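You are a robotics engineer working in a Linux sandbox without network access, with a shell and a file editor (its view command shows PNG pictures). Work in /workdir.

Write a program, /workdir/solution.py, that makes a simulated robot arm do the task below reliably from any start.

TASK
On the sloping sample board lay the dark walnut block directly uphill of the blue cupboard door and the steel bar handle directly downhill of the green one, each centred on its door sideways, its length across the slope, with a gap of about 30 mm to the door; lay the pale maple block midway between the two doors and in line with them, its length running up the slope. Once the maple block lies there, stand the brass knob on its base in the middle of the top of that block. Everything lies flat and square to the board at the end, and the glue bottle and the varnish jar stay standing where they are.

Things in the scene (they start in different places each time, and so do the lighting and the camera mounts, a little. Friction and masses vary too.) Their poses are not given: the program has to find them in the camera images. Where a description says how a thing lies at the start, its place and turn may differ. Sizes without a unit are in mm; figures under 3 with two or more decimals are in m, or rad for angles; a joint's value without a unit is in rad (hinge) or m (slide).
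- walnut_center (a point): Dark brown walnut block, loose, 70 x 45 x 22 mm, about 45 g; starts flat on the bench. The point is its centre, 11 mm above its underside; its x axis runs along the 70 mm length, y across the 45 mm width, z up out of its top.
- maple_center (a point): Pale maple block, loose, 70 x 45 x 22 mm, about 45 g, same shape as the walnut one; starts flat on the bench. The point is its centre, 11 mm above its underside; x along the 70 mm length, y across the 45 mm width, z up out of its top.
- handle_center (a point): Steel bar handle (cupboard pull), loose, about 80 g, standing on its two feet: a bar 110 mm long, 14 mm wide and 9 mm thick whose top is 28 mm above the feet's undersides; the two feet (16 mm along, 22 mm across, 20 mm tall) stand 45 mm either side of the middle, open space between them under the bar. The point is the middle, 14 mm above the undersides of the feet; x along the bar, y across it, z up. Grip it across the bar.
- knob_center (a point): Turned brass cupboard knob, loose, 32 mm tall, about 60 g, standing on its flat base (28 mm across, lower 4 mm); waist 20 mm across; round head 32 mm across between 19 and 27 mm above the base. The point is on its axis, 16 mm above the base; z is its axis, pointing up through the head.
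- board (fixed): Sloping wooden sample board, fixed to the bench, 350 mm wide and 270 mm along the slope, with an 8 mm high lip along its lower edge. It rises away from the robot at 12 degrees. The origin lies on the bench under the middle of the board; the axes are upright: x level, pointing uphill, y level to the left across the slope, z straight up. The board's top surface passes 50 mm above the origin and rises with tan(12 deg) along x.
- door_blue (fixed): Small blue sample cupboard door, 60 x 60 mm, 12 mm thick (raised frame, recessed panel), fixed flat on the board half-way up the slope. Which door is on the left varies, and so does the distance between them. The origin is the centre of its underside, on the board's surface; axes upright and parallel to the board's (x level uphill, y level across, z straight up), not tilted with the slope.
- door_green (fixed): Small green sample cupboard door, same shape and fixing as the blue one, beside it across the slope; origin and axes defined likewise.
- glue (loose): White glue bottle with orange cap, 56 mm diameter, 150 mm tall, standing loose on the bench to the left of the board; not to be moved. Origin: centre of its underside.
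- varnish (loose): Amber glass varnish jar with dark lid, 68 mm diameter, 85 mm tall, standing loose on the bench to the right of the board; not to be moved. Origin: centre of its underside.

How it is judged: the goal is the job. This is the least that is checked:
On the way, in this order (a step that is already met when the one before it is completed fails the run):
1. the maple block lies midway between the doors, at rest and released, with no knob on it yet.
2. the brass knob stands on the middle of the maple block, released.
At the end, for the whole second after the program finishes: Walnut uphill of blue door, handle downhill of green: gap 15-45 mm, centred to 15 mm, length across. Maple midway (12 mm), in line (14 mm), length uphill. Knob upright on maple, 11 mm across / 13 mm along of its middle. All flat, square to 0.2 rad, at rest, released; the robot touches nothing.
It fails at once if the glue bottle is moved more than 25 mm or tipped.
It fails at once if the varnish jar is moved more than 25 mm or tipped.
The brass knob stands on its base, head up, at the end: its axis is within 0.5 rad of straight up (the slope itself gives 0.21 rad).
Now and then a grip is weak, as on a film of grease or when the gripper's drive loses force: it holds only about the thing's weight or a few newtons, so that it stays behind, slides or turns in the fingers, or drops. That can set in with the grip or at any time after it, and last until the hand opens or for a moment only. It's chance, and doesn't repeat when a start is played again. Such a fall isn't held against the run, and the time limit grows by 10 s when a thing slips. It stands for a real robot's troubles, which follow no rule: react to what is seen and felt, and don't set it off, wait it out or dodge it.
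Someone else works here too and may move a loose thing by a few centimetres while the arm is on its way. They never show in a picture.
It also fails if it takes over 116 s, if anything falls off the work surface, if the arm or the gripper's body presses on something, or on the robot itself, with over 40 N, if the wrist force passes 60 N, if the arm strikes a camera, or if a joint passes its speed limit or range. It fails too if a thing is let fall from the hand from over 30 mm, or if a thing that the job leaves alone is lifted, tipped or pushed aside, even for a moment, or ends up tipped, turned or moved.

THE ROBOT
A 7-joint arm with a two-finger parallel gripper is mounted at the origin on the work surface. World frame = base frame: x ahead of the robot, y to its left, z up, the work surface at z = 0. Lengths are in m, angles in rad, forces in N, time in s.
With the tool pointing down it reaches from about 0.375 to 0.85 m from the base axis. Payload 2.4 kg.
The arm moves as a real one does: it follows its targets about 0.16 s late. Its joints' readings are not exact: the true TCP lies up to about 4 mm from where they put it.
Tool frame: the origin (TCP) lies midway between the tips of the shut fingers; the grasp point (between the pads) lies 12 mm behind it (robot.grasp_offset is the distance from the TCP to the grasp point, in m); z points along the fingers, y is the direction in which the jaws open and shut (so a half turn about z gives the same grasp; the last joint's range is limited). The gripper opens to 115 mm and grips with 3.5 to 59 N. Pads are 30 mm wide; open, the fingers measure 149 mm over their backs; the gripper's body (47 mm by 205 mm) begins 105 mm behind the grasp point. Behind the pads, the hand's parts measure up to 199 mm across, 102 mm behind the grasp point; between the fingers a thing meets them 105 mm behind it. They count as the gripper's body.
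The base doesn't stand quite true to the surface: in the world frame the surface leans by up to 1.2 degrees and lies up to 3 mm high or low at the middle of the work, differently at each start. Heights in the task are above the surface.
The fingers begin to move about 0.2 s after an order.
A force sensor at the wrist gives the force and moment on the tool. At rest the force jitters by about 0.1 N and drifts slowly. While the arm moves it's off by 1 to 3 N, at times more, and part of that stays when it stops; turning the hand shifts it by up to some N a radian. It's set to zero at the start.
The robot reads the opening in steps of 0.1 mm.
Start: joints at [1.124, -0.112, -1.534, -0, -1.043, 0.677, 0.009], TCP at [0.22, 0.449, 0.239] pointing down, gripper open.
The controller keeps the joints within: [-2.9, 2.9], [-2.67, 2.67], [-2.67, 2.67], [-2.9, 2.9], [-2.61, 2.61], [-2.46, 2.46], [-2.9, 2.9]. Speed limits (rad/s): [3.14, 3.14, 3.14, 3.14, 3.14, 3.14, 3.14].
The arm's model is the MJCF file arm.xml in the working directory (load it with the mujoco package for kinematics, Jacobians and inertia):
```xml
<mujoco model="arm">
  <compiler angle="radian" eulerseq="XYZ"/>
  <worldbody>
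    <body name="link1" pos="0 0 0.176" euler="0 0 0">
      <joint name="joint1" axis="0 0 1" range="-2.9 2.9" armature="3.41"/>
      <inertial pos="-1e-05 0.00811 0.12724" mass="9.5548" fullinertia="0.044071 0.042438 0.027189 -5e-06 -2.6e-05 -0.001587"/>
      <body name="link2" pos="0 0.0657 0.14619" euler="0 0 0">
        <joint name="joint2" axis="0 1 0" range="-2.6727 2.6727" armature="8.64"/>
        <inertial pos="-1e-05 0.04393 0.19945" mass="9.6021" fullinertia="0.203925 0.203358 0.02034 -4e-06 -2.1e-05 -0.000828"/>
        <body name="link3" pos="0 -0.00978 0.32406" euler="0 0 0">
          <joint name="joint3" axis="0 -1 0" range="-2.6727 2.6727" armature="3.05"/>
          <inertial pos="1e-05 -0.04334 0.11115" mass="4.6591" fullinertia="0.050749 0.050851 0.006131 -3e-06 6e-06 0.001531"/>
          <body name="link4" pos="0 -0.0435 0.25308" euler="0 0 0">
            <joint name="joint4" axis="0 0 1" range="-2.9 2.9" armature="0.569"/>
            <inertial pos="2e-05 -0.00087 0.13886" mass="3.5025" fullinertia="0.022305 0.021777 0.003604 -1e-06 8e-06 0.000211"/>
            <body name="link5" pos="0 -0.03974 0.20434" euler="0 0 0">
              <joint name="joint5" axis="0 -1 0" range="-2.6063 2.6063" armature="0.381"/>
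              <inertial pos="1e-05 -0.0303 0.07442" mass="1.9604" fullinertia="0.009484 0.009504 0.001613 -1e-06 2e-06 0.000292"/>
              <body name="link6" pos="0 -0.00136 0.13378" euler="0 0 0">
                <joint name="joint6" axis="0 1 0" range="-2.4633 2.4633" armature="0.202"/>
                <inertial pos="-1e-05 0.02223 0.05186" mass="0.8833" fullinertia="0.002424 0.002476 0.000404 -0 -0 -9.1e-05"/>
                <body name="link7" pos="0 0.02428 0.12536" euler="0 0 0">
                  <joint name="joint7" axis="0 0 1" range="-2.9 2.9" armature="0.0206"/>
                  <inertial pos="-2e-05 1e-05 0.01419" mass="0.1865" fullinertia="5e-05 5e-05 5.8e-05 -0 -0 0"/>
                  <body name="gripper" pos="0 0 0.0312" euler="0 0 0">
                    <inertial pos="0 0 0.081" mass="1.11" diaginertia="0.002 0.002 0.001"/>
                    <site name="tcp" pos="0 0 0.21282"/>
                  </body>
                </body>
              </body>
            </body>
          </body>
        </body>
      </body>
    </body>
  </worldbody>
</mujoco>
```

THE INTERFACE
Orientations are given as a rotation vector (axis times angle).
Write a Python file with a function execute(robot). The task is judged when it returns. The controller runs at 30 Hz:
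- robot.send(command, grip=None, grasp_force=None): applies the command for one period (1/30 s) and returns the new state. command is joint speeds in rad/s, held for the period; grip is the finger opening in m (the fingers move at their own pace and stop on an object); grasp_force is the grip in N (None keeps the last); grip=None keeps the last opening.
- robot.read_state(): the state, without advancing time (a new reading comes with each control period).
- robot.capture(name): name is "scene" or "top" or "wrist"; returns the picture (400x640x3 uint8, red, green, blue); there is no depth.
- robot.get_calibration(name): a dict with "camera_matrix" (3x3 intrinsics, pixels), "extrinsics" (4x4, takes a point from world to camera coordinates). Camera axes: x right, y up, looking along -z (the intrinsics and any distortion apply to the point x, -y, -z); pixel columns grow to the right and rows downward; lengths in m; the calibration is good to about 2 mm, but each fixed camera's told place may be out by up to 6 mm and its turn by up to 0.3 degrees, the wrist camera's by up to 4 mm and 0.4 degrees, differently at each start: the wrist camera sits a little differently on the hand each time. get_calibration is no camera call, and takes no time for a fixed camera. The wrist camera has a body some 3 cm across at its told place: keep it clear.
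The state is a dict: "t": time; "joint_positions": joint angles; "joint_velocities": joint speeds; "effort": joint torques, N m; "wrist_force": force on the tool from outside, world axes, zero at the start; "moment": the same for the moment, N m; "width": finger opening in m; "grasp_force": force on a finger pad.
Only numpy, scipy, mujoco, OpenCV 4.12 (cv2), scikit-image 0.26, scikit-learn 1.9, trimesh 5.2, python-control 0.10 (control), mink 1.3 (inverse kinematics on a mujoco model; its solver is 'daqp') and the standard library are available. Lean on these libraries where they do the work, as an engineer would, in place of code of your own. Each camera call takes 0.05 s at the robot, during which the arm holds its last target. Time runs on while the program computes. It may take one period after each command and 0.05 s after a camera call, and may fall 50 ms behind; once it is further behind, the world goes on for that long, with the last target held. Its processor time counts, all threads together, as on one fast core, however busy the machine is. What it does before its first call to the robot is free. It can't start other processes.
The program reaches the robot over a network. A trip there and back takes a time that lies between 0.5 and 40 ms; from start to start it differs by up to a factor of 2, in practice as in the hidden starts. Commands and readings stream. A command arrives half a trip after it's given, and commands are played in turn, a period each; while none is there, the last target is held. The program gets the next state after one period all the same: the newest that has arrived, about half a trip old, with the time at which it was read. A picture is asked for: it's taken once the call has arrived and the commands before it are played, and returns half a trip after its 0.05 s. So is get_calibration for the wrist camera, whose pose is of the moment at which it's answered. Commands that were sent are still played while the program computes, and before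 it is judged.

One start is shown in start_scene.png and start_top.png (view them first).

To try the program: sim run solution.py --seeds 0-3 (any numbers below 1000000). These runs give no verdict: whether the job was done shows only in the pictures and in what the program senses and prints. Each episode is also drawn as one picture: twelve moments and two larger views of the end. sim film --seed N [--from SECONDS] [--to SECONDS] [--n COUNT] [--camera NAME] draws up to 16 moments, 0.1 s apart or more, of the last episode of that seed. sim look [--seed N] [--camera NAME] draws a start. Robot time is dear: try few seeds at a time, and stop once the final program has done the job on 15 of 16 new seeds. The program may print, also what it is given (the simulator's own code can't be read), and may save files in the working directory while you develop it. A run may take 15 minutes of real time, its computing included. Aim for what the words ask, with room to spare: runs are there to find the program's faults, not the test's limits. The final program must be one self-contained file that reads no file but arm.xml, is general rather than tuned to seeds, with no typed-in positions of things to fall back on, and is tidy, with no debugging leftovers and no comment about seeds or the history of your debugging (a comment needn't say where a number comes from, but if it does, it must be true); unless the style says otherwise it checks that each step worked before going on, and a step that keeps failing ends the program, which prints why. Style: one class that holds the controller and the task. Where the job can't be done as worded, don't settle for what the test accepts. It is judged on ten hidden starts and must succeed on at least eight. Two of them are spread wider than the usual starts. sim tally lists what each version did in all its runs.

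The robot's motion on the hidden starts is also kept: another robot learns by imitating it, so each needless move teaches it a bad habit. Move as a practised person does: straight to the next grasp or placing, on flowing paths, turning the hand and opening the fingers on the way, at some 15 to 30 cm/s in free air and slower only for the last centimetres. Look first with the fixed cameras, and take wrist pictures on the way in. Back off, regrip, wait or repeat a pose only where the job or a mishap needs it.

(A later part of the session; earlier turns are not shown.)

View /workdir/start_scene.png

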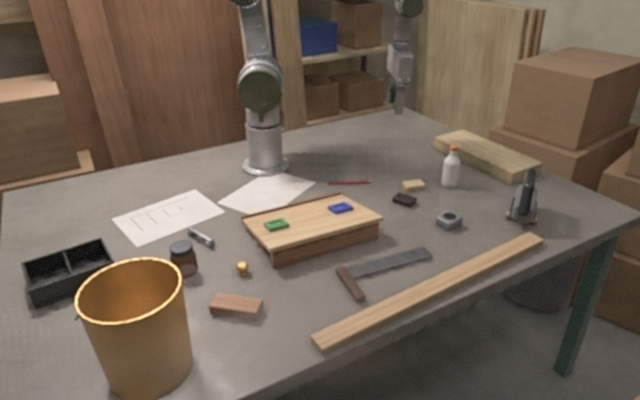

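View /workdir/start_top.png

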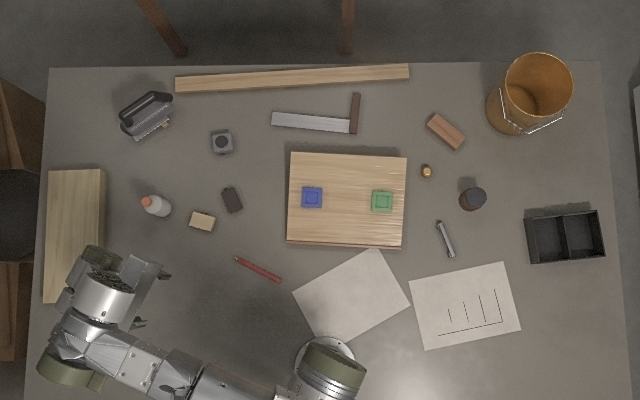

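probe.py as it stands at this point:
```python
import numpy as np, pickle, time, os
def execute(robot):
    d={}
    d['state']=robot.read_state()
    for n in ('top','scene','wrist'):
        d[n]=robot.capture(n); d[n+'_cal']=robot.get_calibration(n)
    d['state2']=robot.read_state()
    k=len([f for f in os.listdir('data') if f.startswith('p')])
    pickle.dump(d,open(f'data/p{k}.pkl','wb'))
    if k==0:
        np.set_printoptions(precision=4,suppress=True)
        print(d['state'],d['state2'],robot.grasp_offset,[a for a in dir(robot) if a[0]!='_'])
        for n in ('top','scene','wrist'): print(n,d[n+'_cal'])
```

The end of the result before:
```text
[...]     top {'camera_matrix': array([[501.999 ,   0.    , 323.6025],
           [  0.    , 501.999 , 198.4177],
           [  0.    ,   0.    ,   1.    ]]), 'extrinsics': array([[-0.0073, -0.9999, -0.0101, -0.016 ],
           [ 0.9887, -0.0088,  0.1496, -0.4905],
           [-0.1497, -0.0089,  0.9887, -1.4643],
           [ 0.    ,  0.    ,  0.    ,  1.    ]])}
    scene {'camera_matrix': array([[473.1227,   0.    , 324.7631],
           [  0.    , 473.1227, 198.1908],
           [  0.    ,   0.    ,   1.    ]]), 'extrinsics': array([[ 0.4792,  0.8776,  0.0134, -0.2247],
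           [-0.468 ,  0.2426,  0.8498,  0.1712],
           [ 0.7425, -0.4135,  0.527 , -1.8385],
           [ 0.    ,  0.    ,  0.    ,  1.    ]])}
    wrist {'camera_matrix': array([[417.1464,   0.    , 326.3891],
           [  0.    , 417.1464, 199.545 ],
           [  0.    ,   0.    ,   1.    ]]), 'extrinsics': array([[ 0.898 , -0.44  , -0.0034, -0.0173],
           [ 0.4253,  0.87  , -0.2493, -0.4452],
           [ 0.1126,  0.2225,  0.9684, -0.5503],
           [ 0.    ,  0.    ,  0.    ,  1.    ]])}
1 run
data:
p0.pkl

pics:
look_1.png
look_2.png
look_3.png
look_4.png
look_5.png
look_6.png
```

```bash
cd /workdir; sim run probe.py --seeds 1-11 | grep -c ran; ls data; cat > k.py <<'E'
import mujoco,numpy as np,pickle,cv2
np.set_printoptions(precision=4,suppress=True,linewidth=150)
m=mujoco.MjModel.from_xml_path('arm.xml');d=mujoco.MjData(m)
ims=[]
for k in range(12):
    p=pickle.load(open(f'data/p{k}.pkl','rb'))
    d.qpos[:]=p['state2']['joint_positions'];mujoco.mj_kinematics(m,d)
    T=np.eye(4);T[:3,:3]=d.site_xmat[0].reshape(3,3);T[:3,3]=d.site_xpos[0]
    C=np.linalg.inv(T)@np.linalg.inv(p['wrist_cal']['extrinsics'])
    if k<2: print(T,C,sep='\n')
    print(C[:3,3],C[:3,2],np.linalg.inv(p['top_cal']['extrinsics'])[:3,3],p['wrist_cal']['camera_matrix'][0,0],p['state2']['t'])
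    ims.append(cv2.resize(p['top'][90:290,120:540,::-1],None,fx=1.5,fy=1.5,interpolation=cv2.INTER_CUBIC))
cv2.imwrite('m.png',np.vstack([np.hstack(ims[i:i+3]) for i in (0,3,6,9)]))
E
python k.py
```

View /workdir/m.png

```text
11
p0.pkl
p1.pkl
p10.pkl
p11.pkl
p2.pkl
p3.pkl
p4.pkl
p5.pkl
p6.pkl
p7.pkl
p8.pkl
p9.pkl
[[-0.4399 -0.898  -0.0096  0.2168]
 [-0.8979  0.44   -0.0165  0.4437]
 [ 0.0191  0.0013 -0.9998  0.2296]
 [ 0.      0.      0.      1.    ]]
[[-0.0001 -0.973  -0.2308 -0.0709]
 [-1.      0.0005 -0.002  -0.019 ]
 [ 0.002   0.2308 -0.973  -0.1937]
 [ 0.      0.      0.      1.    ]]
[-0.0709 -0.019  -0.1937] [-0.2308 -0.002  -0.973 ] [ 0.2657 -0.0333  1.5209] 417.14636175322926 0.2917
[[-0.4399 -0.898  -0.0101  0.2166]
 [-0.8978  0.44   -0.0174  0.4434]
 [ 0.02    0.0014 -0.9998  0.2292]
 [ 0.      0.      0.      1.    ]]
[[-0.0001 -0.973  -0.2307 -0.0709]
 [-1.      0.0006 -0.002  -0.019 ]
 [ 0.002   0.2307 -0.973  -0.1938]
 [ 0.      0.      0.      1.    ]]
[-0.0709 -0.019  -0.1938] [-0.2307 -0.002  -0.973 ] [ 0.2536 -0.0103  1.5435] 417.14636175322926 0.2417
[-0.0709 -0.019  -0.1937] [-0.2308 -0.002  -0.973 ] [ 0.2732 -0.0041  1.5429] 417.14636175322926 0.2667
[-0.0709 -0.019  -0.1937] [-0.2309 -0.002  -0.973 ] [ 0.2415 -0.0146  1.5389] 417.14636175322926 0.2667
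[-0.0709 -0.019  -0.1937] [-0.2308 -0.002  -0.973 ] [ 0.2668 -0.0135  1.5484] 417.14636175322926 0.2333
[-0.0709 -0.019  -0.1937] [-0.2308 -0.002  -0.973 ] [ 0.2302 -0.04    1.5223] 417.14636175322926 0.225
[-0.0709 -0.019  -0.1937] [-0.2308 -0.002  -0.973 ] [ 0.2581 -0.0203  1.5297] 417.14636175322926 0.2667
[-0.0709 -0.019  -0.1937] [-0.2308 -0.002  -0.973 ] [ 0.3066 -0.0253  1.5379] 417.14636175322926 0.225
[-0.0709 -0.019  -0.1937] [-0.2308 -0.002  -0.973 ] [0.2903 0.0052 1.5364] 417.14636175322926 0.2333
[-0.0709 -0.019  -0.1937] [-0.2308 -0.002  -0.973 ] [0.2788 0.0045 1.5461] 417.14636175322926 0.2667
[-0.0709 -0.019  -0.1937] [-0.2308 -0.002  -0.973 ] [ 0.3055 -0.0273  1.5536] 417.14636175322926 0.2583
[-0.0709 -0.019  -0.1937] [-0.2308 -0.002  -0.973 ] [ 0.2426 -0.0038  1.5455] 417.14636175322926 0.2583
```

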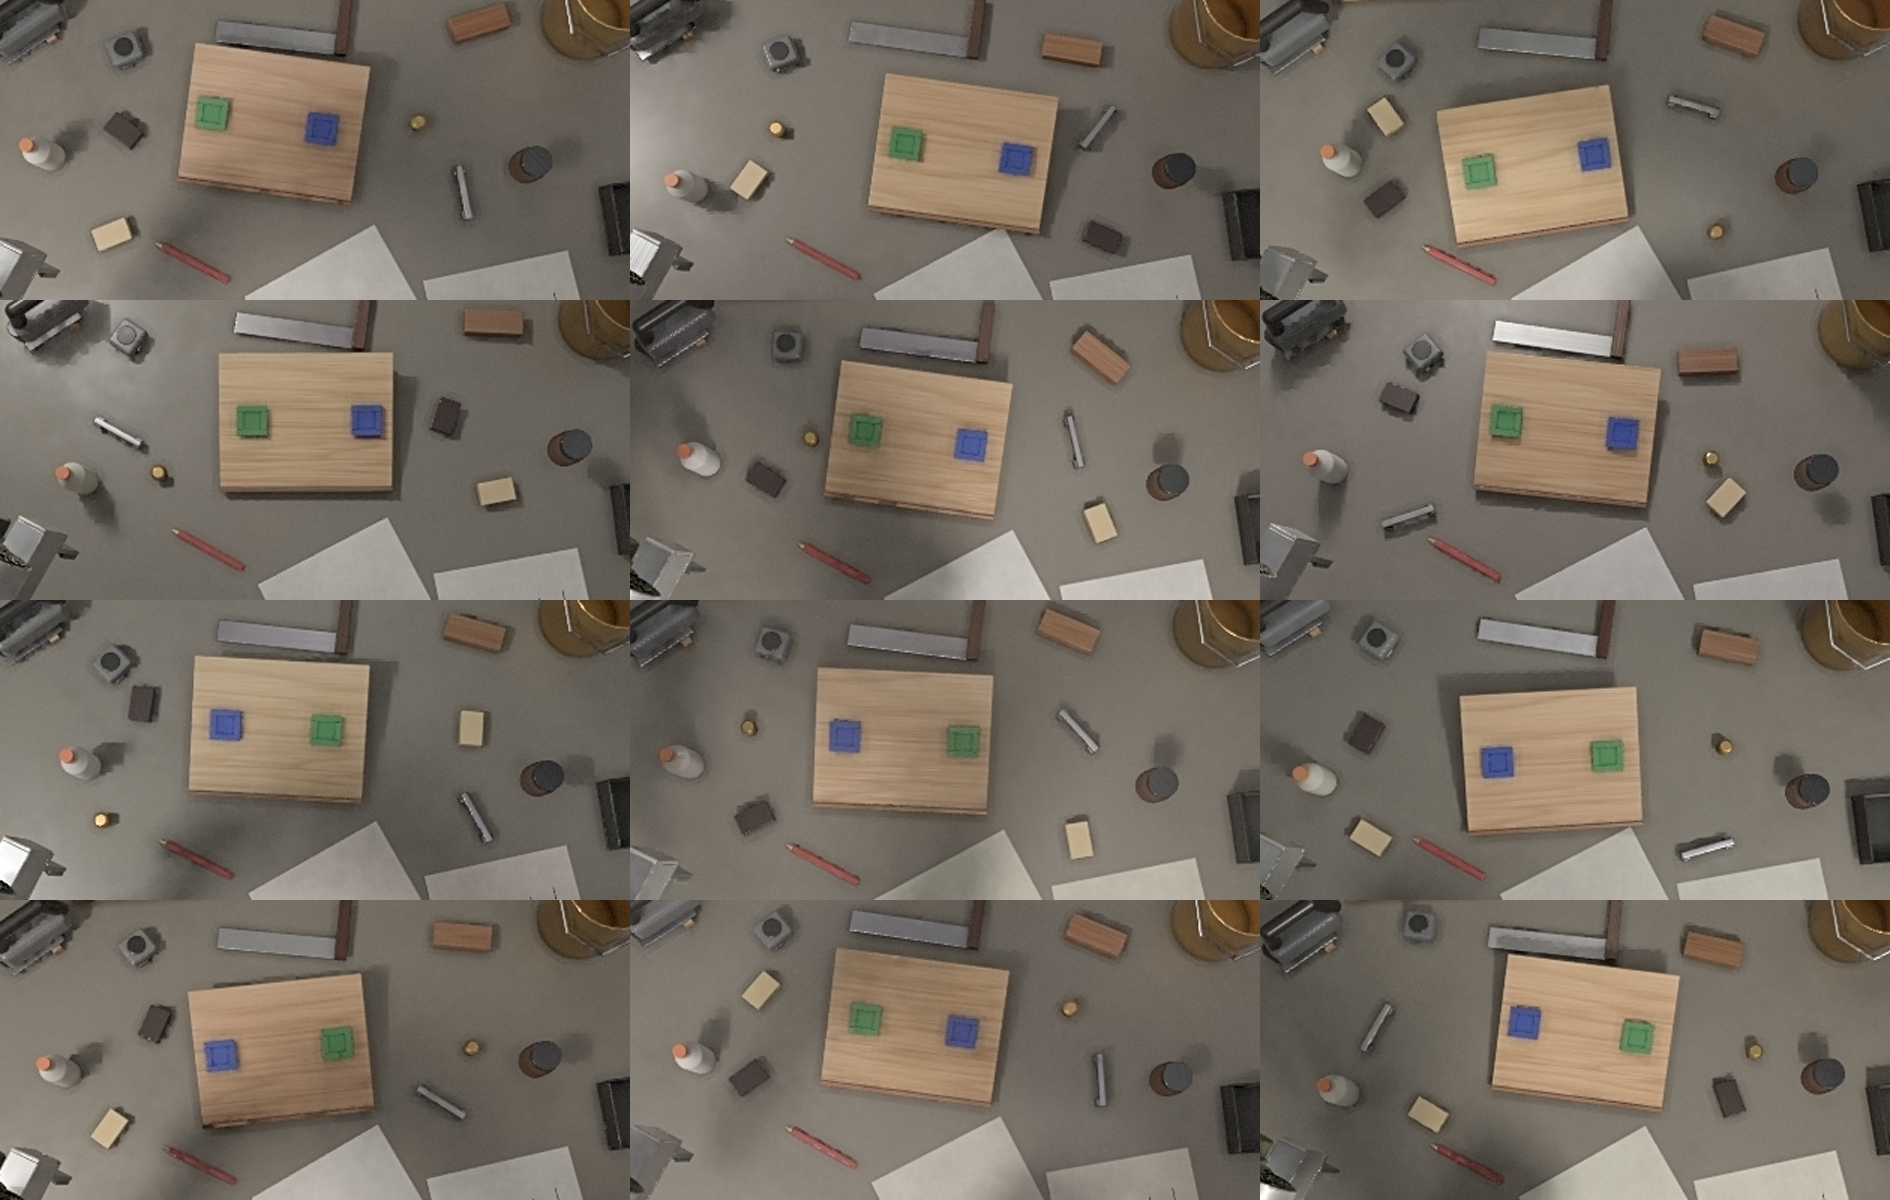

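```bash
cd /workdir; python -c "
import cv2,numpy as np,pickle
P=[pickle.load(open(f'data/p{k}.pkl','rb')) for k in range(12)]
cv2.imwrite('m.png',np.vstack([np.hstack([p['wrist'][...,::-1] for p in P[i:i+3]]) for i in (0,3,6,9)]))
cv2.imwrite('m2.png',np.vstack([cv2.resize(P[0]['wrist'][200:400,0:560,::-1],None,fx=3,fy=3,interpolation=cv2.INTER_CUBIC),cv2.resize(P[9]['top'][90:290,120:540,::-1],None,fx=4,fy=4,interpolation=cv2.INTER_CUBIC)]))"
```

View /workdir/m.png

View /workdir/m2.png

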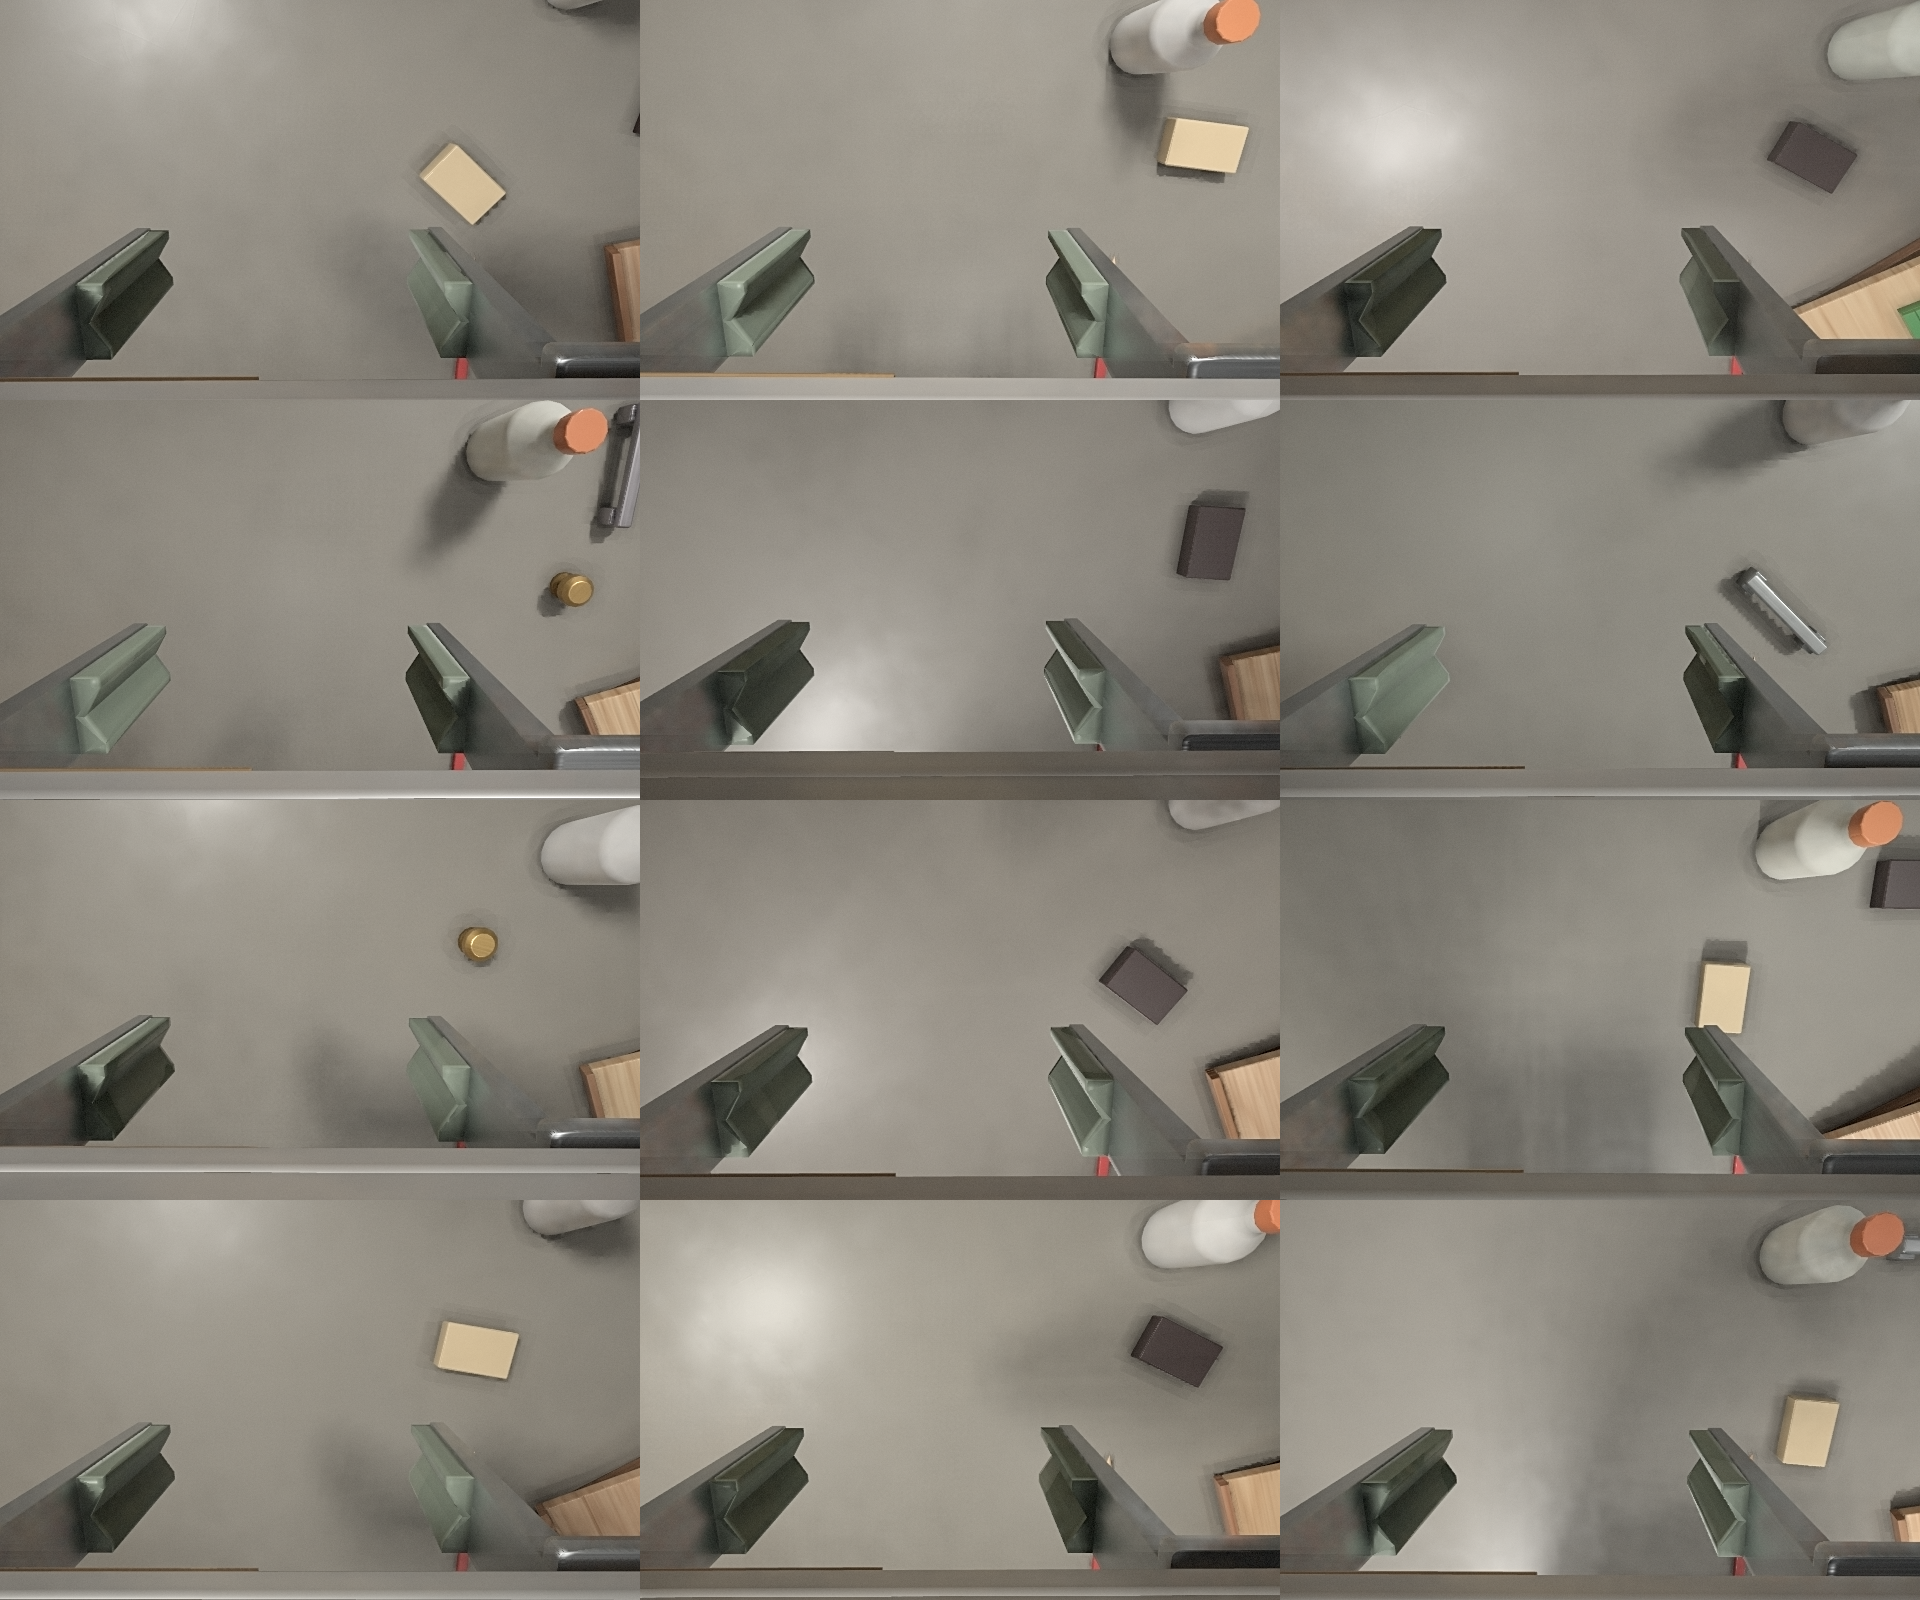

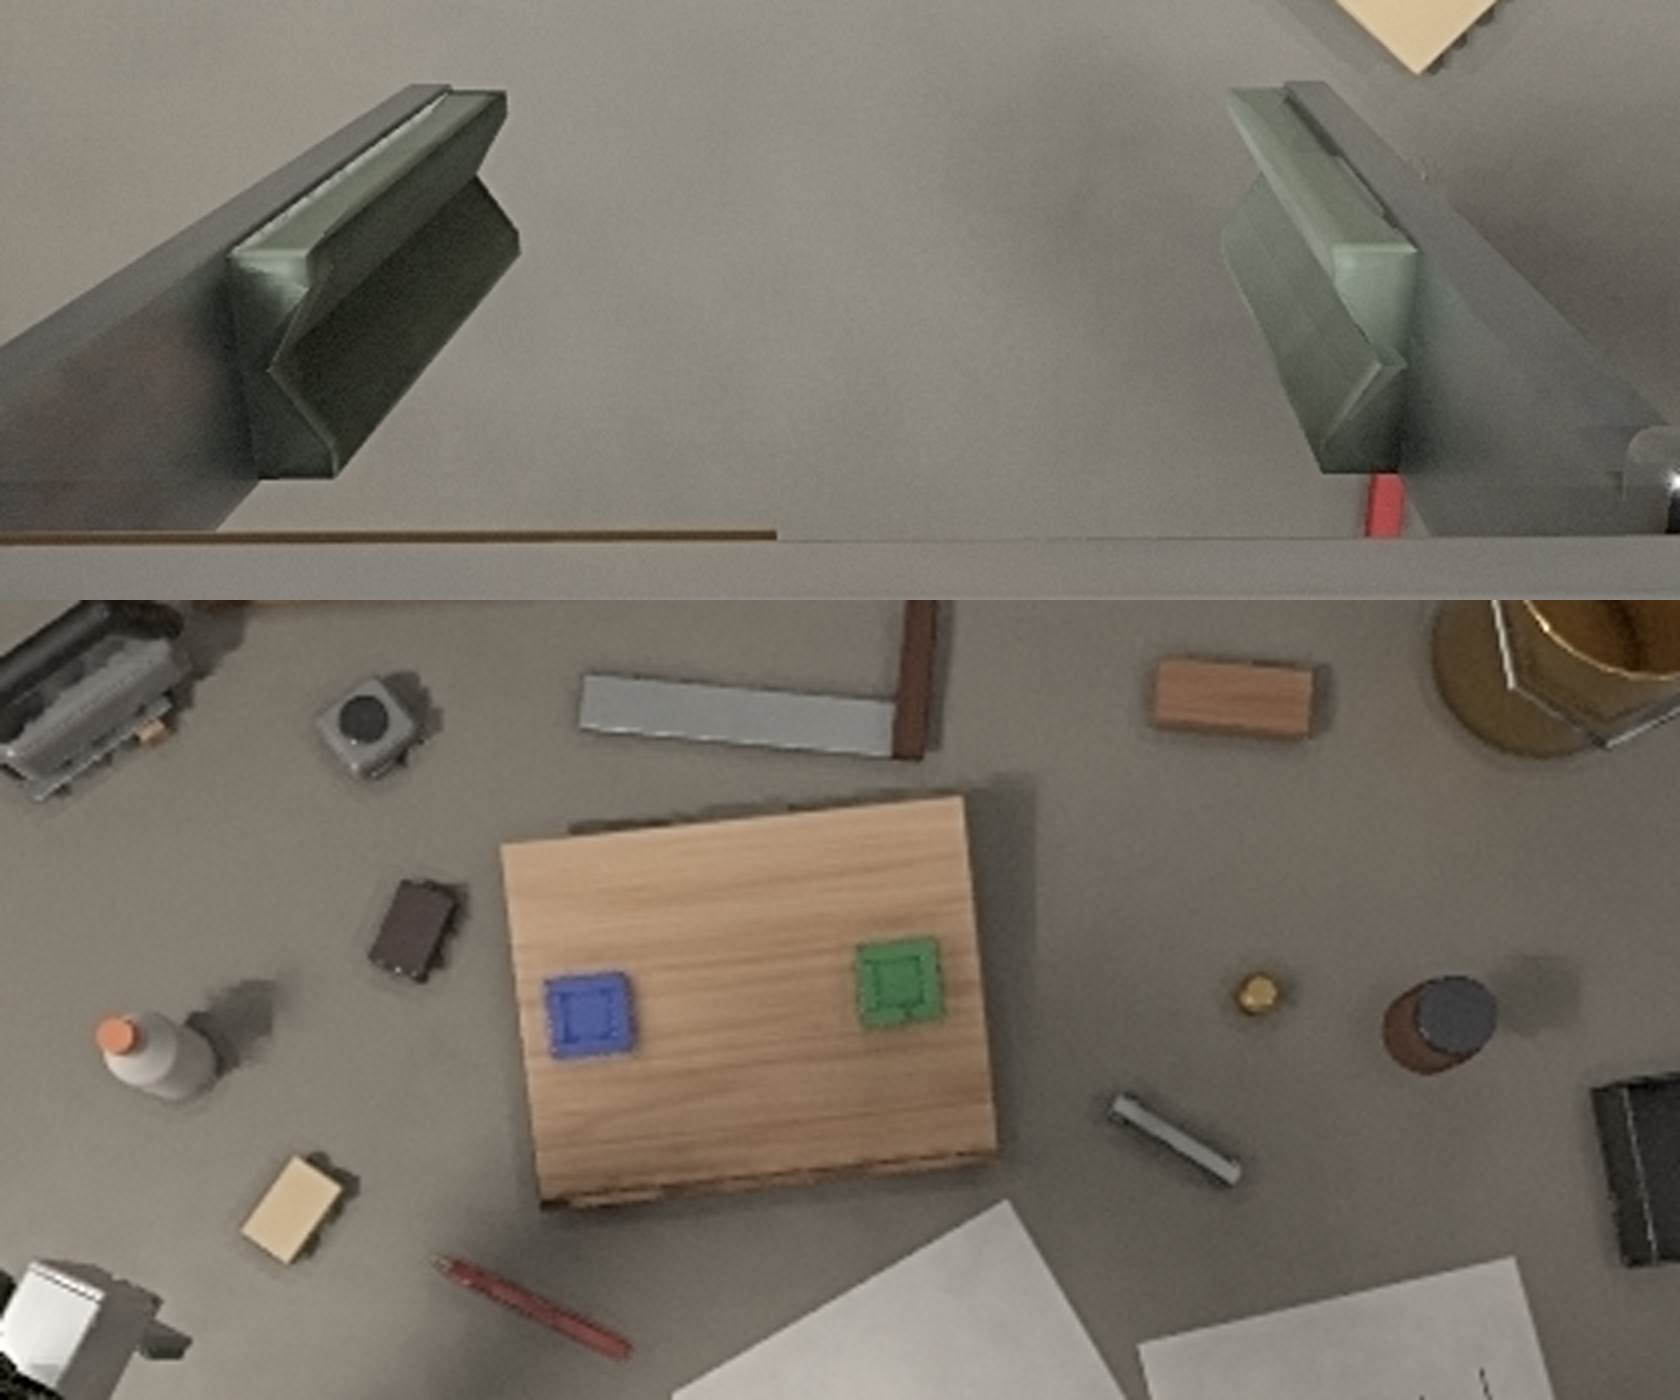

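```bash
cd /workdir; python -c "
import cv2,numpy as np,pickle
P=[pickle.load(open(f'data/p{k}.pkl','rb')) for k in range(12)]
o=[]
for k,p in enumerate(P):
    im=cv2.GaussianBlur(p['top'].astype(np.float32),(0,0),.7)
    L=np.log(im+4); med=np.median(L[100:260,130:520].reshape(-1,3),0); L-=med
    print(np.exp(med)-4)
    a=L[...,0]-L[...,1]; b=L[...,1]-L[...,2]
    v=np.dstack([128-b*600,128+0*a+L.mean(2)*0,128+a*600]).clip(0,255).astype(np.uint8)
    o.append(cv2.resize(v[90:290,120:540],None,fx=1.5,fy=1.5))
    if k in(0,5,9):
      pass
cv2.imwrite('m.png',np.vstack([np.hstack(o[i:i+3]) for i in (0,3,6,9)]))
def c(k,cam,x,y):
    im=P[k][cam].astype(float); L=np.log(im+4); med=np.median(L.reshape(-1,3),0) if cam=='wrist' else np.median(L[100:260,130:520].reshape(-1,3),0)
    if cam=='top': x=int((x%630)/1.5+120); y=int((y%300)/1.5+90)
    else: x%=640;y%=400
    l=L[y-1:y+2,x-1:x+2].mean((0,1))-med
    return np.round([l.mean(),l[0]-l[1],l[1]-l[2]],2)
for n,pts in dict(wal=[(124,130),(1104,237),(1385,199),(446,416),(765,479),(1400,400),(143,704),(755,818),(1365,733)],map=[(112,234),(749,180),(1386,116),(496,491),(1100,522),(1726,497)],knob=[(418,122),(777,129),(1716,232),(158,472),(811,438),(1711,458),(101,820)],han=[(463,192),(1098,128),(1693,106),(119,432),(1073,438),(1408,517),(476,817),(1078,730),(1706,848),(441,1102),(1101,1079),(1377,1027)],board=[(270,80),(960,120),(1540,200),(300,460),(280,690)],blue=[(322,129),(1016,159)],green=[(212,113),(905,144)],cap=[(27,147),(673,180),(1329,153)],lid=[(535,162),(1177,169),(1801,172),(574,445)],jar=[(514,172),(1783,184)],sand=[(479,23),(1072,49)]).items():
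    print(n,*[c(y//300*3+x//630,'top',x,y) for x,y in pts])
for n,pts in dict(wal=[(1815,157),(1215,540),(1145,985),(1180,1350)],map=[(465,185),(1205,145)],knob=[(576,590),(482,945)],han=[(1783,610)],shadow=[(1135,100),(1722,950)],pad=[(430,290),(130,310),(770,310)]).items():
    print(n,*[c(y//400*3+x//640,'wrist',x,y) for x,y in pts])
"
```

View /workdir/m.png

```text
[107.37672 100.63647  90.83005]
[116.853546 109.9825   100.59916 ]
[106.762825 101.47108   92.49778 ]
[113.31628  107.806244  98.6392  ]
[117.67029  109.95141   98.675995]
[113.76618  107.47161   99.523735]
[109.917786 105.049095  95.036316]
[117.216286 110.24924  100.10918 ]
[114.91194 108.78839  98.89435]
[112.67944 104.37644  92.54629]
[112.674164 105.67299   94.917   ]
[115.538506 108.8466    98.17548 ]
wal [-0.36  0.06 -0.06] [-0.7   0.08 -0.04] [-0.53  0.07 -0.03] [-0.66  0.08 -0.05] [-0.61  0.06 -0.06] [-0.33  0.04 -0.06] [-0.39  0.06 -0.06] [-0.48  0.06 -0.04] [-0.69  0.07 -0.05]
map [0.53 0.05 0.1 ] [0.4  0.05 0.11] [0.34 0.06 0.15] [0.26 0.07 0.13] [0.42 0.05 0.11] [0.31 0.07 0.13]
knob [0.02 0.12 0.3 ] [0.48 0.11 0.21] [0.16 0.15 0.27] [0.33 0.12 0.23] [-0.04  0.12  0.28] [0.04 0.13 0.3 ] [0.65 0.1  0.21]
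han [ 0.31 -0.05 -0.08] [-0.02 -0.03 -0.05] [ 0.23 -0.04 -0.04] [ 0.61 -0.02 -0.08] [ 0.13 -0.02 -0.08] [ 0.21 -0.03 -0.05] [ 0.2  -0.02 -0.1 ] [ 0.32 -0.02 -0.08] [ 0.43 -0.04 -0.08] [ 0.08 -0.05 -0.08] [ 0.2  -0.05 -0.1 ] [-0.   -0.04 -0.06]
board [0.36 0.11 0.09] [0.19 0.13 0.16] [0.47 0.11 0.15] [0.22 0.12 0.13] [0.38 0.08 0.1 ]
blue [-0.25 -0.22 -0.63] [-0.25 -0.22 -0.6 ]
green [ 0.04 -0.44  0.26] [-0.18 -0.48  0.31]
cap [0.35 0.28 0.15] [0.33 0.25 0.12] [0.25 0.33 0.19]
lid [-0.42 -0.06 -0.1 ] [-0.81 -0.06 -0.12] [-0.43 -0.08 -0.08] [-0.47 -0.05 -0.1 ]
jar [-0.59  0.19  0.07] [-0.62  0.27  0.17]
sand [-0.15  0.27  0.19] [-0.14  0.23  0.19]
wal [-0.66  0.07 -0.03] [-0.6   0.07 -0.04] [-0.47  0.07 -0.05] [-0.84  0.1  -0.04]
map [0.3  0.07 0.13] [0.29 0.07 0.13]
knob [-0.06  0.15  0.33] [-0.01  0.14  0.34]
han [ 0.17 -0.03 -0.05]
shadow [-0.48  0.01  0.  ] [-0.22  0.01 -0.  ]
pad [-0.25 -0.09  0.06] [-1.15 -0.08  0.15] [-0.34 -0.09  0.06]
```

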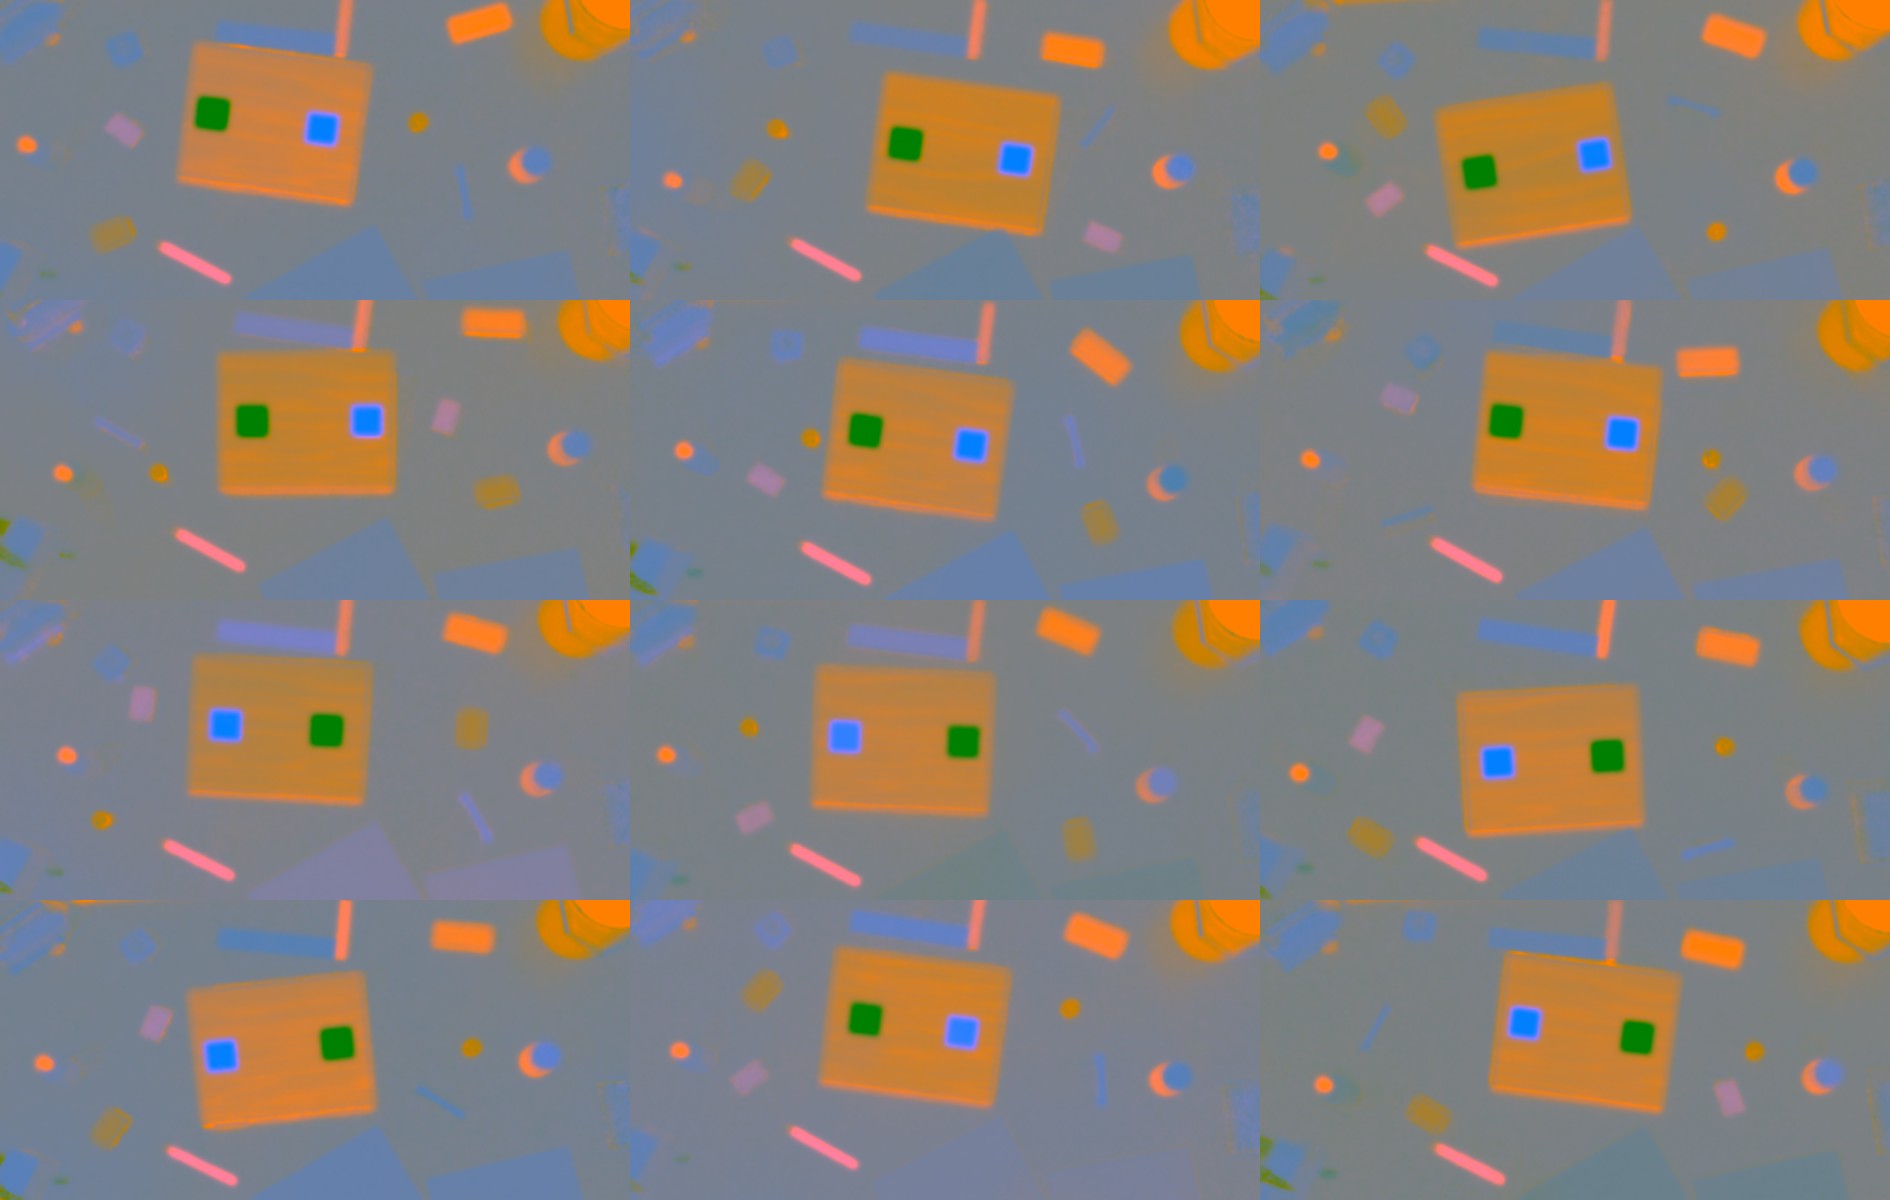

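```bash
cd /workdir; cat > base.py <<'E'
from types import SimpleNamespace as NS
import cv2, mink, mujoco, numpy as np
from scipy.spatial.transform import Rotation
cv2.setNumThreads(1)
DT=1/30; SLOPE=np.radians(12)
FLIP=np.diag([1.,-1,-1,1])
def to_frame(p):
    F=np.eye(4); c,s=np.cos(p[3]),np.sin(p[3])
    F[:3,:3]=cv2.Rodrigues(np.array([p[4],p[5],0.]))[0]@np.array([[c,-s,0],[s,c,0],[0,0,1]]); F[:3,3]=p[:3]; return F
def to_pose(F):
    z=F[:3,2]; ax=np.array([-z[1],z[0],0]); t=ax*np.arctan2(np.hypot(*z[:2]),z[2])/max(np.hypot(*z[:2]),1e-9)
    R=cv2.Rodrigues(-t)[0]@F[:3,:3]
    return np.r_[F[:3,3],np.arctan2(R[1,0],R[0,0]),t[:2]]
def shift(x=0,y=0,z=0,yaw=0): return to_frame([x,y,z,yaw,0,0])
def make_view(img,K,cam): return NS(image=img,P=K@(FLIP@np.linalg.inv(cam))[:3],eye=cam[:3,3],white=None)
def chroma(img):
    L=np.log(img.astype(np.float32)+4); return np.dstack([L[...,0]-L[...,1],L[...,1]-L[...,2]])
def rectify(view,F,half,step):
    n=int(half/step); G=np.array([[step,0,-n*step],[0,step,-n*step],[0,0,0],[0,0,1]])
    return cv2.warpPerspective(view.image,view.P@F@G,(2*n+1,2*n+1),flags=cv2.INTER_LINEAR|cv2.WARP_INVERSE_MAP,borderMode=cv2.BORDER_REPLICATE),n
TH=dict(walnut=((.07,-.045),.045,(.07,.045,.022)),maple=((.06,.125),.055,(.07,.045,.022)),knob=((.14,.32),.1,(.032,.032,.027)),handle=((-.04,-.08),.045,(.11,.014,.028)),
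  blue=((-.22,-.6),.25,(.06,.06,.012)),green=((-.45,.28),.22,(.06,.06,.012)),glue=((.3,.15),.09,(.028,.028,.15)),varnish=((-.06,-.1),.06,(.066,.066,.085)))
def search(view,name,F,half,step=.003):
    tint,tol,size=TH[name]; Ft=F@shift(z=size[2])
    im,n=rectify(view,Ft,half,step); c=cv2.GaussianBlur(chroma(im),(0,0),.7)-view.white
    like=np.exp(-.5*(((c-tint)/tol)**2).sum(2)**2).astype(np.float32)
    r=int((np.hypot(*size[:2])/2+.016)/step); gy,gx=np.mgrid[-r:r+1,-r:r+1]*step
    rnd=name in('knob','glue','varnish'); best=(-9,)
    for a in ([0] if rnd else np.radians(np.arange(0,90 if size[0]==size[1] else 180,6))):
        u,v=gx*np.cos(a)+gy*np.sin(a),-gx*np.sin(a)+gy*np.cos(a)
        d=np.hypot(u,v)-size[0]/2 if rnd else np.maximum(abs(u)-size[0]/2,abs(v)-size[1]/2)
        i=np.clip(.5-d/step,0,1); o=(d>.004)&(d<.016)
        s=cv2.filter2D(like,-1,(i/i.sum()-1.3*o/o.sum()).astype(np.float32))
        _,m,_,l=cv2.minMaxLoc(s)
        if m>best[0]: best=(m,l,a)
    m,l,a=best
    return F@shift((l[0]-n)*step,(l[1]-n)*step,0,a),m
def top_view(img,cal):
    v=make_view(img,cal['camera_matrix'],np.linalg.inv(cal['extrinsics']))
    v.white=np.median(chroma(rectify(v,shift(.55),.55,.01)[0][:,30:80]).reshape(-1,2),0); return v
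E
cat > t1.py <<'E'
from base import *
import pickle
np.set_printoptions(precision=3,suppress=True,linewidth=170)
o=[]
for k in range(12):
    p=pickle.load(open(f'data/p{k}.pkl','rb')); v=top_view(p['top'],p['top_cal']); im=p['top'][...,::-1].copy(); s=''
    for n in TH:
        F,m=search(v,n,shift(.55,0,.05 if n in('blue','green') else 0),.6)
        s+=f'{n[:3]} {F[0,3]:.2f},{F[1,3]:5.2f} {m:.2f} | '
        u=v.P@F@[0,0,TH[n][2][2],1]; cv2.putText(im,n[:2],tuple((u[:2]/u[2]).astype(int)),0,.4,(0,0,255))
    print(s); o.append(im)
cv2.imwrite('m.png',np.vstack([np.hstack(o[i:i+3]) for i in (0,3,6,9)]))
E
python t1.py
```

```text
wal 0.57, 0.35 0.89 | map 0.36, 0.36 0.80 | kno 0.57,-0.25 0.62 | han 0.43,-0.33 0.84 | blu 0.56,-0.05 0.80 | gre 0.59, 0.17 0.82 | glu 0.51, 0.49 0.72 | var 0.72, 0.34 0.68 | 
wal 0.35,-0.36 0.89 | map 0.45, 0.36 0.75 | kno 0.56, 0.30 0.60 | han 0.73, 0.56 0.66 | blu 0.50,-0.18 0.81 | gre 0.53, 0.04 0.85 | glu 0.93,-0.06 0.63 | var 0.30, 0.55 0.78 | 
wal 0.42, 0.37 0.86 | map 0.59, 0.36 0.74 | kno 0.34,-0.30 0.49 | han 0.60,-0.27 0.78 | blu 0.50,-0.06 0.78 | gre 0.47, 0.17 0.79 | glu 0.50, 0.44 0.72 | var 0.69, 0.33 0.69 | 
wal 0.58,-0.28 0.84 | map 0.42,-0.38 0.73 | kno 0.44, 0.30 0.59 | han 0.53, 0.39 0.70 | blu 0.55,-0.11 0.81 | gre 0.55, 0.11 0.83 | glu 0.42, 0.46 0.73 | var 0.30, 0.55 0.78 | 
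wal 0.45, 0.35 0.87 | map 0.38,-0.33 0.78 | kno 0.54, 0.26 0.78 | han 0.54,-0.29 0.75 | blu 0.52,-0.07 0.78 | gre 0.55, 0.14 0.83 | glu 0.49, 0.47 0.73 | var 0.29, 0.55 0.65 | 
wal 0.62, 0.35 0.74 | map 0.42,-0.32 0.81 | kno 0.50,-0.29 0.67 | han 0.37, 0.32 0.58 | blu 0.54,-0.11 0.84 | gre 0.57, 0.13 0.84 | glu 0.46, 0.48 0.75 | var 0.30, 0.56 0.68 | 
wal 0.61, 0.32 0.89 | map 0.55,-0.36 0.74 | kno 0.37, 0.39 0.55 | han 0.37,-0.35 0.74 | blu 0.56, 0.14 0.80 | gre 0.54,-0.06 0.84 | glu 0.48, 0.43 0.71 | var 0.30, 0.56 0.71 | 
wal 0.38, 0.34 0.86 | map 0.35,-0.31 0.75 | kno 0.77,-0.60 0.48 | han 0.57,-0.31 0.77 | blu 0.54, 0.16 0.69 | gre 0.54,-0.08 0.65 | glu 0.49, 0.48 0.68 | var 0.72, 0.30 0.58 | 
wal 0.54, 0.38 0.89 | map 0.33, 0.36 0.78 | kno 0.53,-0.35 0.67 | han 0.33,-0.32 0.90 | blu 0.48, 0.11 0.82 | gre 0.50,-0.11 0.81 | glu 0.44, 0.47 0.74 | var 0.72, 0.35 0.72 | 
wal 0.59, 0.30 0.87 | map 0.38, 0.38 0.82 | kno 0.52,-0.35 0.69 | han 0.41,-0.29 0.78 | blu 0.51, 0.16 0.78 | gre 0.53,-0.07 0.82 | glu 0.49, 0.48 0.73 | var 0.30, 0.55 0.77 | 
wal 0.43, 0.36 0.75 | map 0.61, 0.34 0.81 | kno 0.59,-0.29 0.62 | han 0.44,-0.36 0.86 | blu 0.53,-0.07 0.68 | gre 0.55, 0.12 0.70 | glu 0.47, 0.46 0.71 | var 0.45,-0.50 0.60 | 
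wal 0.41,-0.33 0.89 | map 0.38, 0.28 0.76 | kno 0.51,-0.38 0.63 | han 0.56, 0.39 0.81 | blu 0.56, 0.08 0.81 | gre 0.53,-0.14 0.80 | glu 0.43, 0.45 0.68 | var 0.29, 0.54 0.76 |
```

```bash
cd /workdir; cat > exp_body.py <<'E'
import pickle,time
def ease(t,T):
    r=min(.5,T/2); t=min(max(t,0),T)
    ramp=lambda u:(u/2-r/(2*np.pi)*np.sin(np.pi*u/r))
    return (ramp(t) if t<r else T-r-ramp(T-t) if t>T-r else t-r/2)/(T-r)
class X:
    def __init__(s):
        s.m=mujoco.MjModel.from_xml_path('arm.xml'); s.cf=mink.Configuration(s.m); s.rd=mink.Configuration(s.m)
        s.task=mink.FrameTask('tcp','site',1.,.5); s.post=mink.PostureTask(s.m,[0,.002,.002,.01,.01,.01,0],gain=.05)
        s.lim=[mink.ConfigurationLimit(s.m),mink.VelocityLimit(s.m,{f'joint{i}':2.4 for i in range(1,8)})]
        s.log=[];s.pics=[]
    def hand(s,q):
        s.rd.update(q); return s.rd.get_transform_frame_to_world('tcp','site').as_matrix()@FLIP
    def tick(s):
        s.clock+=DT; p=s.o+sum(d*ease(s.clock-t,T) for d,t,T in s.st)
        s.task.set_target(mink.SE3.from_matrix(to_frame(p)@FLIP))
        v=mink.solve_ik(s.cf,[s.task,s.post],DT,'daqp',1e-6,limits=s.lim); s.cf.integrate_inplace(v,DT)
        s.s=s.r.send(v,s.g,s.f); s.log.append((s.s,s.cf.q.copy(),p,s.g))
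    def wait(s,T):
        for _ in range(int(round(T/DT))): s.tick()
    def goal(s): return s.o+sum(d for d,_,_ in s.st)
    def go(s,p,v=.25):
        d=p-s.goal(); T=max(np.linalg.norm(d[:3])/v,abs(d[3])/1.2,.1)+.5; s.st.append((d,s.clock,T)); return T
    def pic(s,tag,cal=False):
        a=s.s; im=s.r.capture('wrist'); b=s.r.read_state(); c=s.r.get_calibration('wrist') if cal else None
        s.pics.append(dict(tag=tag,im=im,a=a,b=b,c=c,d=s.r.read_state(),n=len(s.log)))
        v=make_view(im,s.K,s.hand(b['joint_positions'])@s.mount); v.white=s.white; return v
    def run(s,r):
        s.r=r; s.s=r.read_state(); top=top_view(r.capture('top'),r.get_calibration('top'))
        im=r.capture('wrist'); c=r.get_calibration('wrist'); s.s=r.read_state(); q=s.s['joint_positions']
        s.K=c['camera_matrix']; s.mount=np.linalg.inv(s.hand(q))@np.linalg.inv(c['extrinsics']); s.white=np.median(chroma(im[:220:4,::4]).reshape(-1,2),0)
        s.cf.update(q); s.post.set_target(q); s.o=to_pose(s.hand(q)); s.st=[];s.clock=0;s.g=.115;s.f=20
        s.pic('start')
        P={n:search(top,n,shift(.52,0,.05 if n in('blue','green') else 0),.42)[0] for n in list(TH)[:6]}
        l,rr=sorted([P['blue'],P['green']],key=lambda F:-F[1,3]); d=l[:3,3]-rr[:3,3]; yaw=np.arctan2(-d[0],d[1])
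        B=shift(yaw=yaw)@to_frame([0,0,0,0,0,-SLOPE])
        def on(p,*a):
            F=B.copy();F[:3,3]=p;return F@shift(*a)
        mid=(l[:3,3]+rr[:3,3])/2
        G=dict(walnut=on(P['blue'][:3,3],.0825,0,0,np.pi/2),handle=on(P['green'][:3,3],-.069,0,0,np.pi/2),maple=on(mid),knob=on(mid,0,0,.022))
        def near(p,y):
            p=p.copy(); p[3]=y+(p[3]-y+np.pi/2)%np.pi-np.pi/2; return p
        for n in G:
            w=TH[n][2][1]; s.g=w+.03; h=.012 if n=='handle' else .009
            if n=='knob':P[n]=shift(*P[n][:3,3],-np.pi)
            p=near(to_pose(P[n]@shift(z=.15)),-np.pi); s.wait(s.go(p)-.4); s.pic(n+' mov',1); s.wait(.9)
            v=s.pic(n+' 150'); F,m=search(v,n,shift(*P[n][:3,3]),.08,.002); print(n,m,F[:3,3]-P[n][:3,3])
            if n=='knob':F=shift(*F[:3,3],-np.pi)
            s.wait(s.go(near(to_pose(F@shift(z=.06)),p[3]),.15)-.45); s.pic(n+' mov2',1); s.wait(.9); s.pic(n+' 60')
            s.wait(s.go(near(to_pose(F@shift(z=h)),p[3]),.08)+.3); s.pic(n+' low'); s.g=0; s.wait(1.); s.pic(n+' held'); print(s.s['width'],s.s['grasp_force'])
            s.wait(s.go(s.goal()+[0,0,.14,0,0,0])-.3); s.pic(n+' up')
            s.wait(s.go(near(to_pose(G[n]@shift(z=.09)),-np.pi))+.3); s.pic(n+' above')
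            s.wait(s.go(near(to_pose(G[n]@shift(z=h+.015)),s.goal()[3]),.15)+.3); s.pic(n+' gate')
            f0=s.s['wrist_force']
            for i in range(60):
                s.o[:3]-=B[:3,2]*.015*DT; s.tick()
                if (s.s['wrist_force']-f0)@B[:3,2]>4: break
            print('contact',i); s.wait(.4); print(s.s['wrist_force']-f0); s.g=w+.016; s.wait(.7); s.pic(n+' rel')
            s.wait(s.go(s.goal()+np.r_[B[:3,2]*.08,0,0,0])+.2); s.pic(n+' left')
        s.pics.append(dict(tag='top',im=r.capture('top')))
def execute(r):
    x=X()
    try:x.run(r)
    finally: pickle.dump((x.log,x.pics,x.K,x.mount),open('data/e0.pkl','wb'))
E
cat base.py exp_body.py > exp.py; sim run exp.py --seeds 0-0
```

```text
seed 0: ran (63.53 s, 0.67 s of it while the program computed)
  peaks (forces smoothed over 0.04 s; joint_speed as a share of its limit): {'wrist_N': 21.33, 'joint_speed': 0.43}
  printed:
    walnut 0.9719475507736206 [-0.008 -0.004  0.   ]
    0.044835 19.991281628608704
    contact 41
    [-7.25924916 -0.05289068 15.49808504]
    handle 0.8355080485343933 [-0.002 -0.006  0.   ]
    0.013818 19.8941570520401
    contact 21
    [-9.28422137 -1.21773641 19.93456661]
    maple 0.9492896199226379 [-0.004  0.01   0.   ]
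    0.044835 19.995371997356415
    contact 40
    [-7.79288889 -0.89510792 17.65014464]
    knob 0.8836826086044312 [ 0.002 -0.004  0.   ]
    0.030869999999999998 19.99961671885103
    contact 25
    [-7.88605987  0.73557805 18.39845782]
seed 0 drawn, picture: /workdir/pics/film_13_0.png
1 run
```

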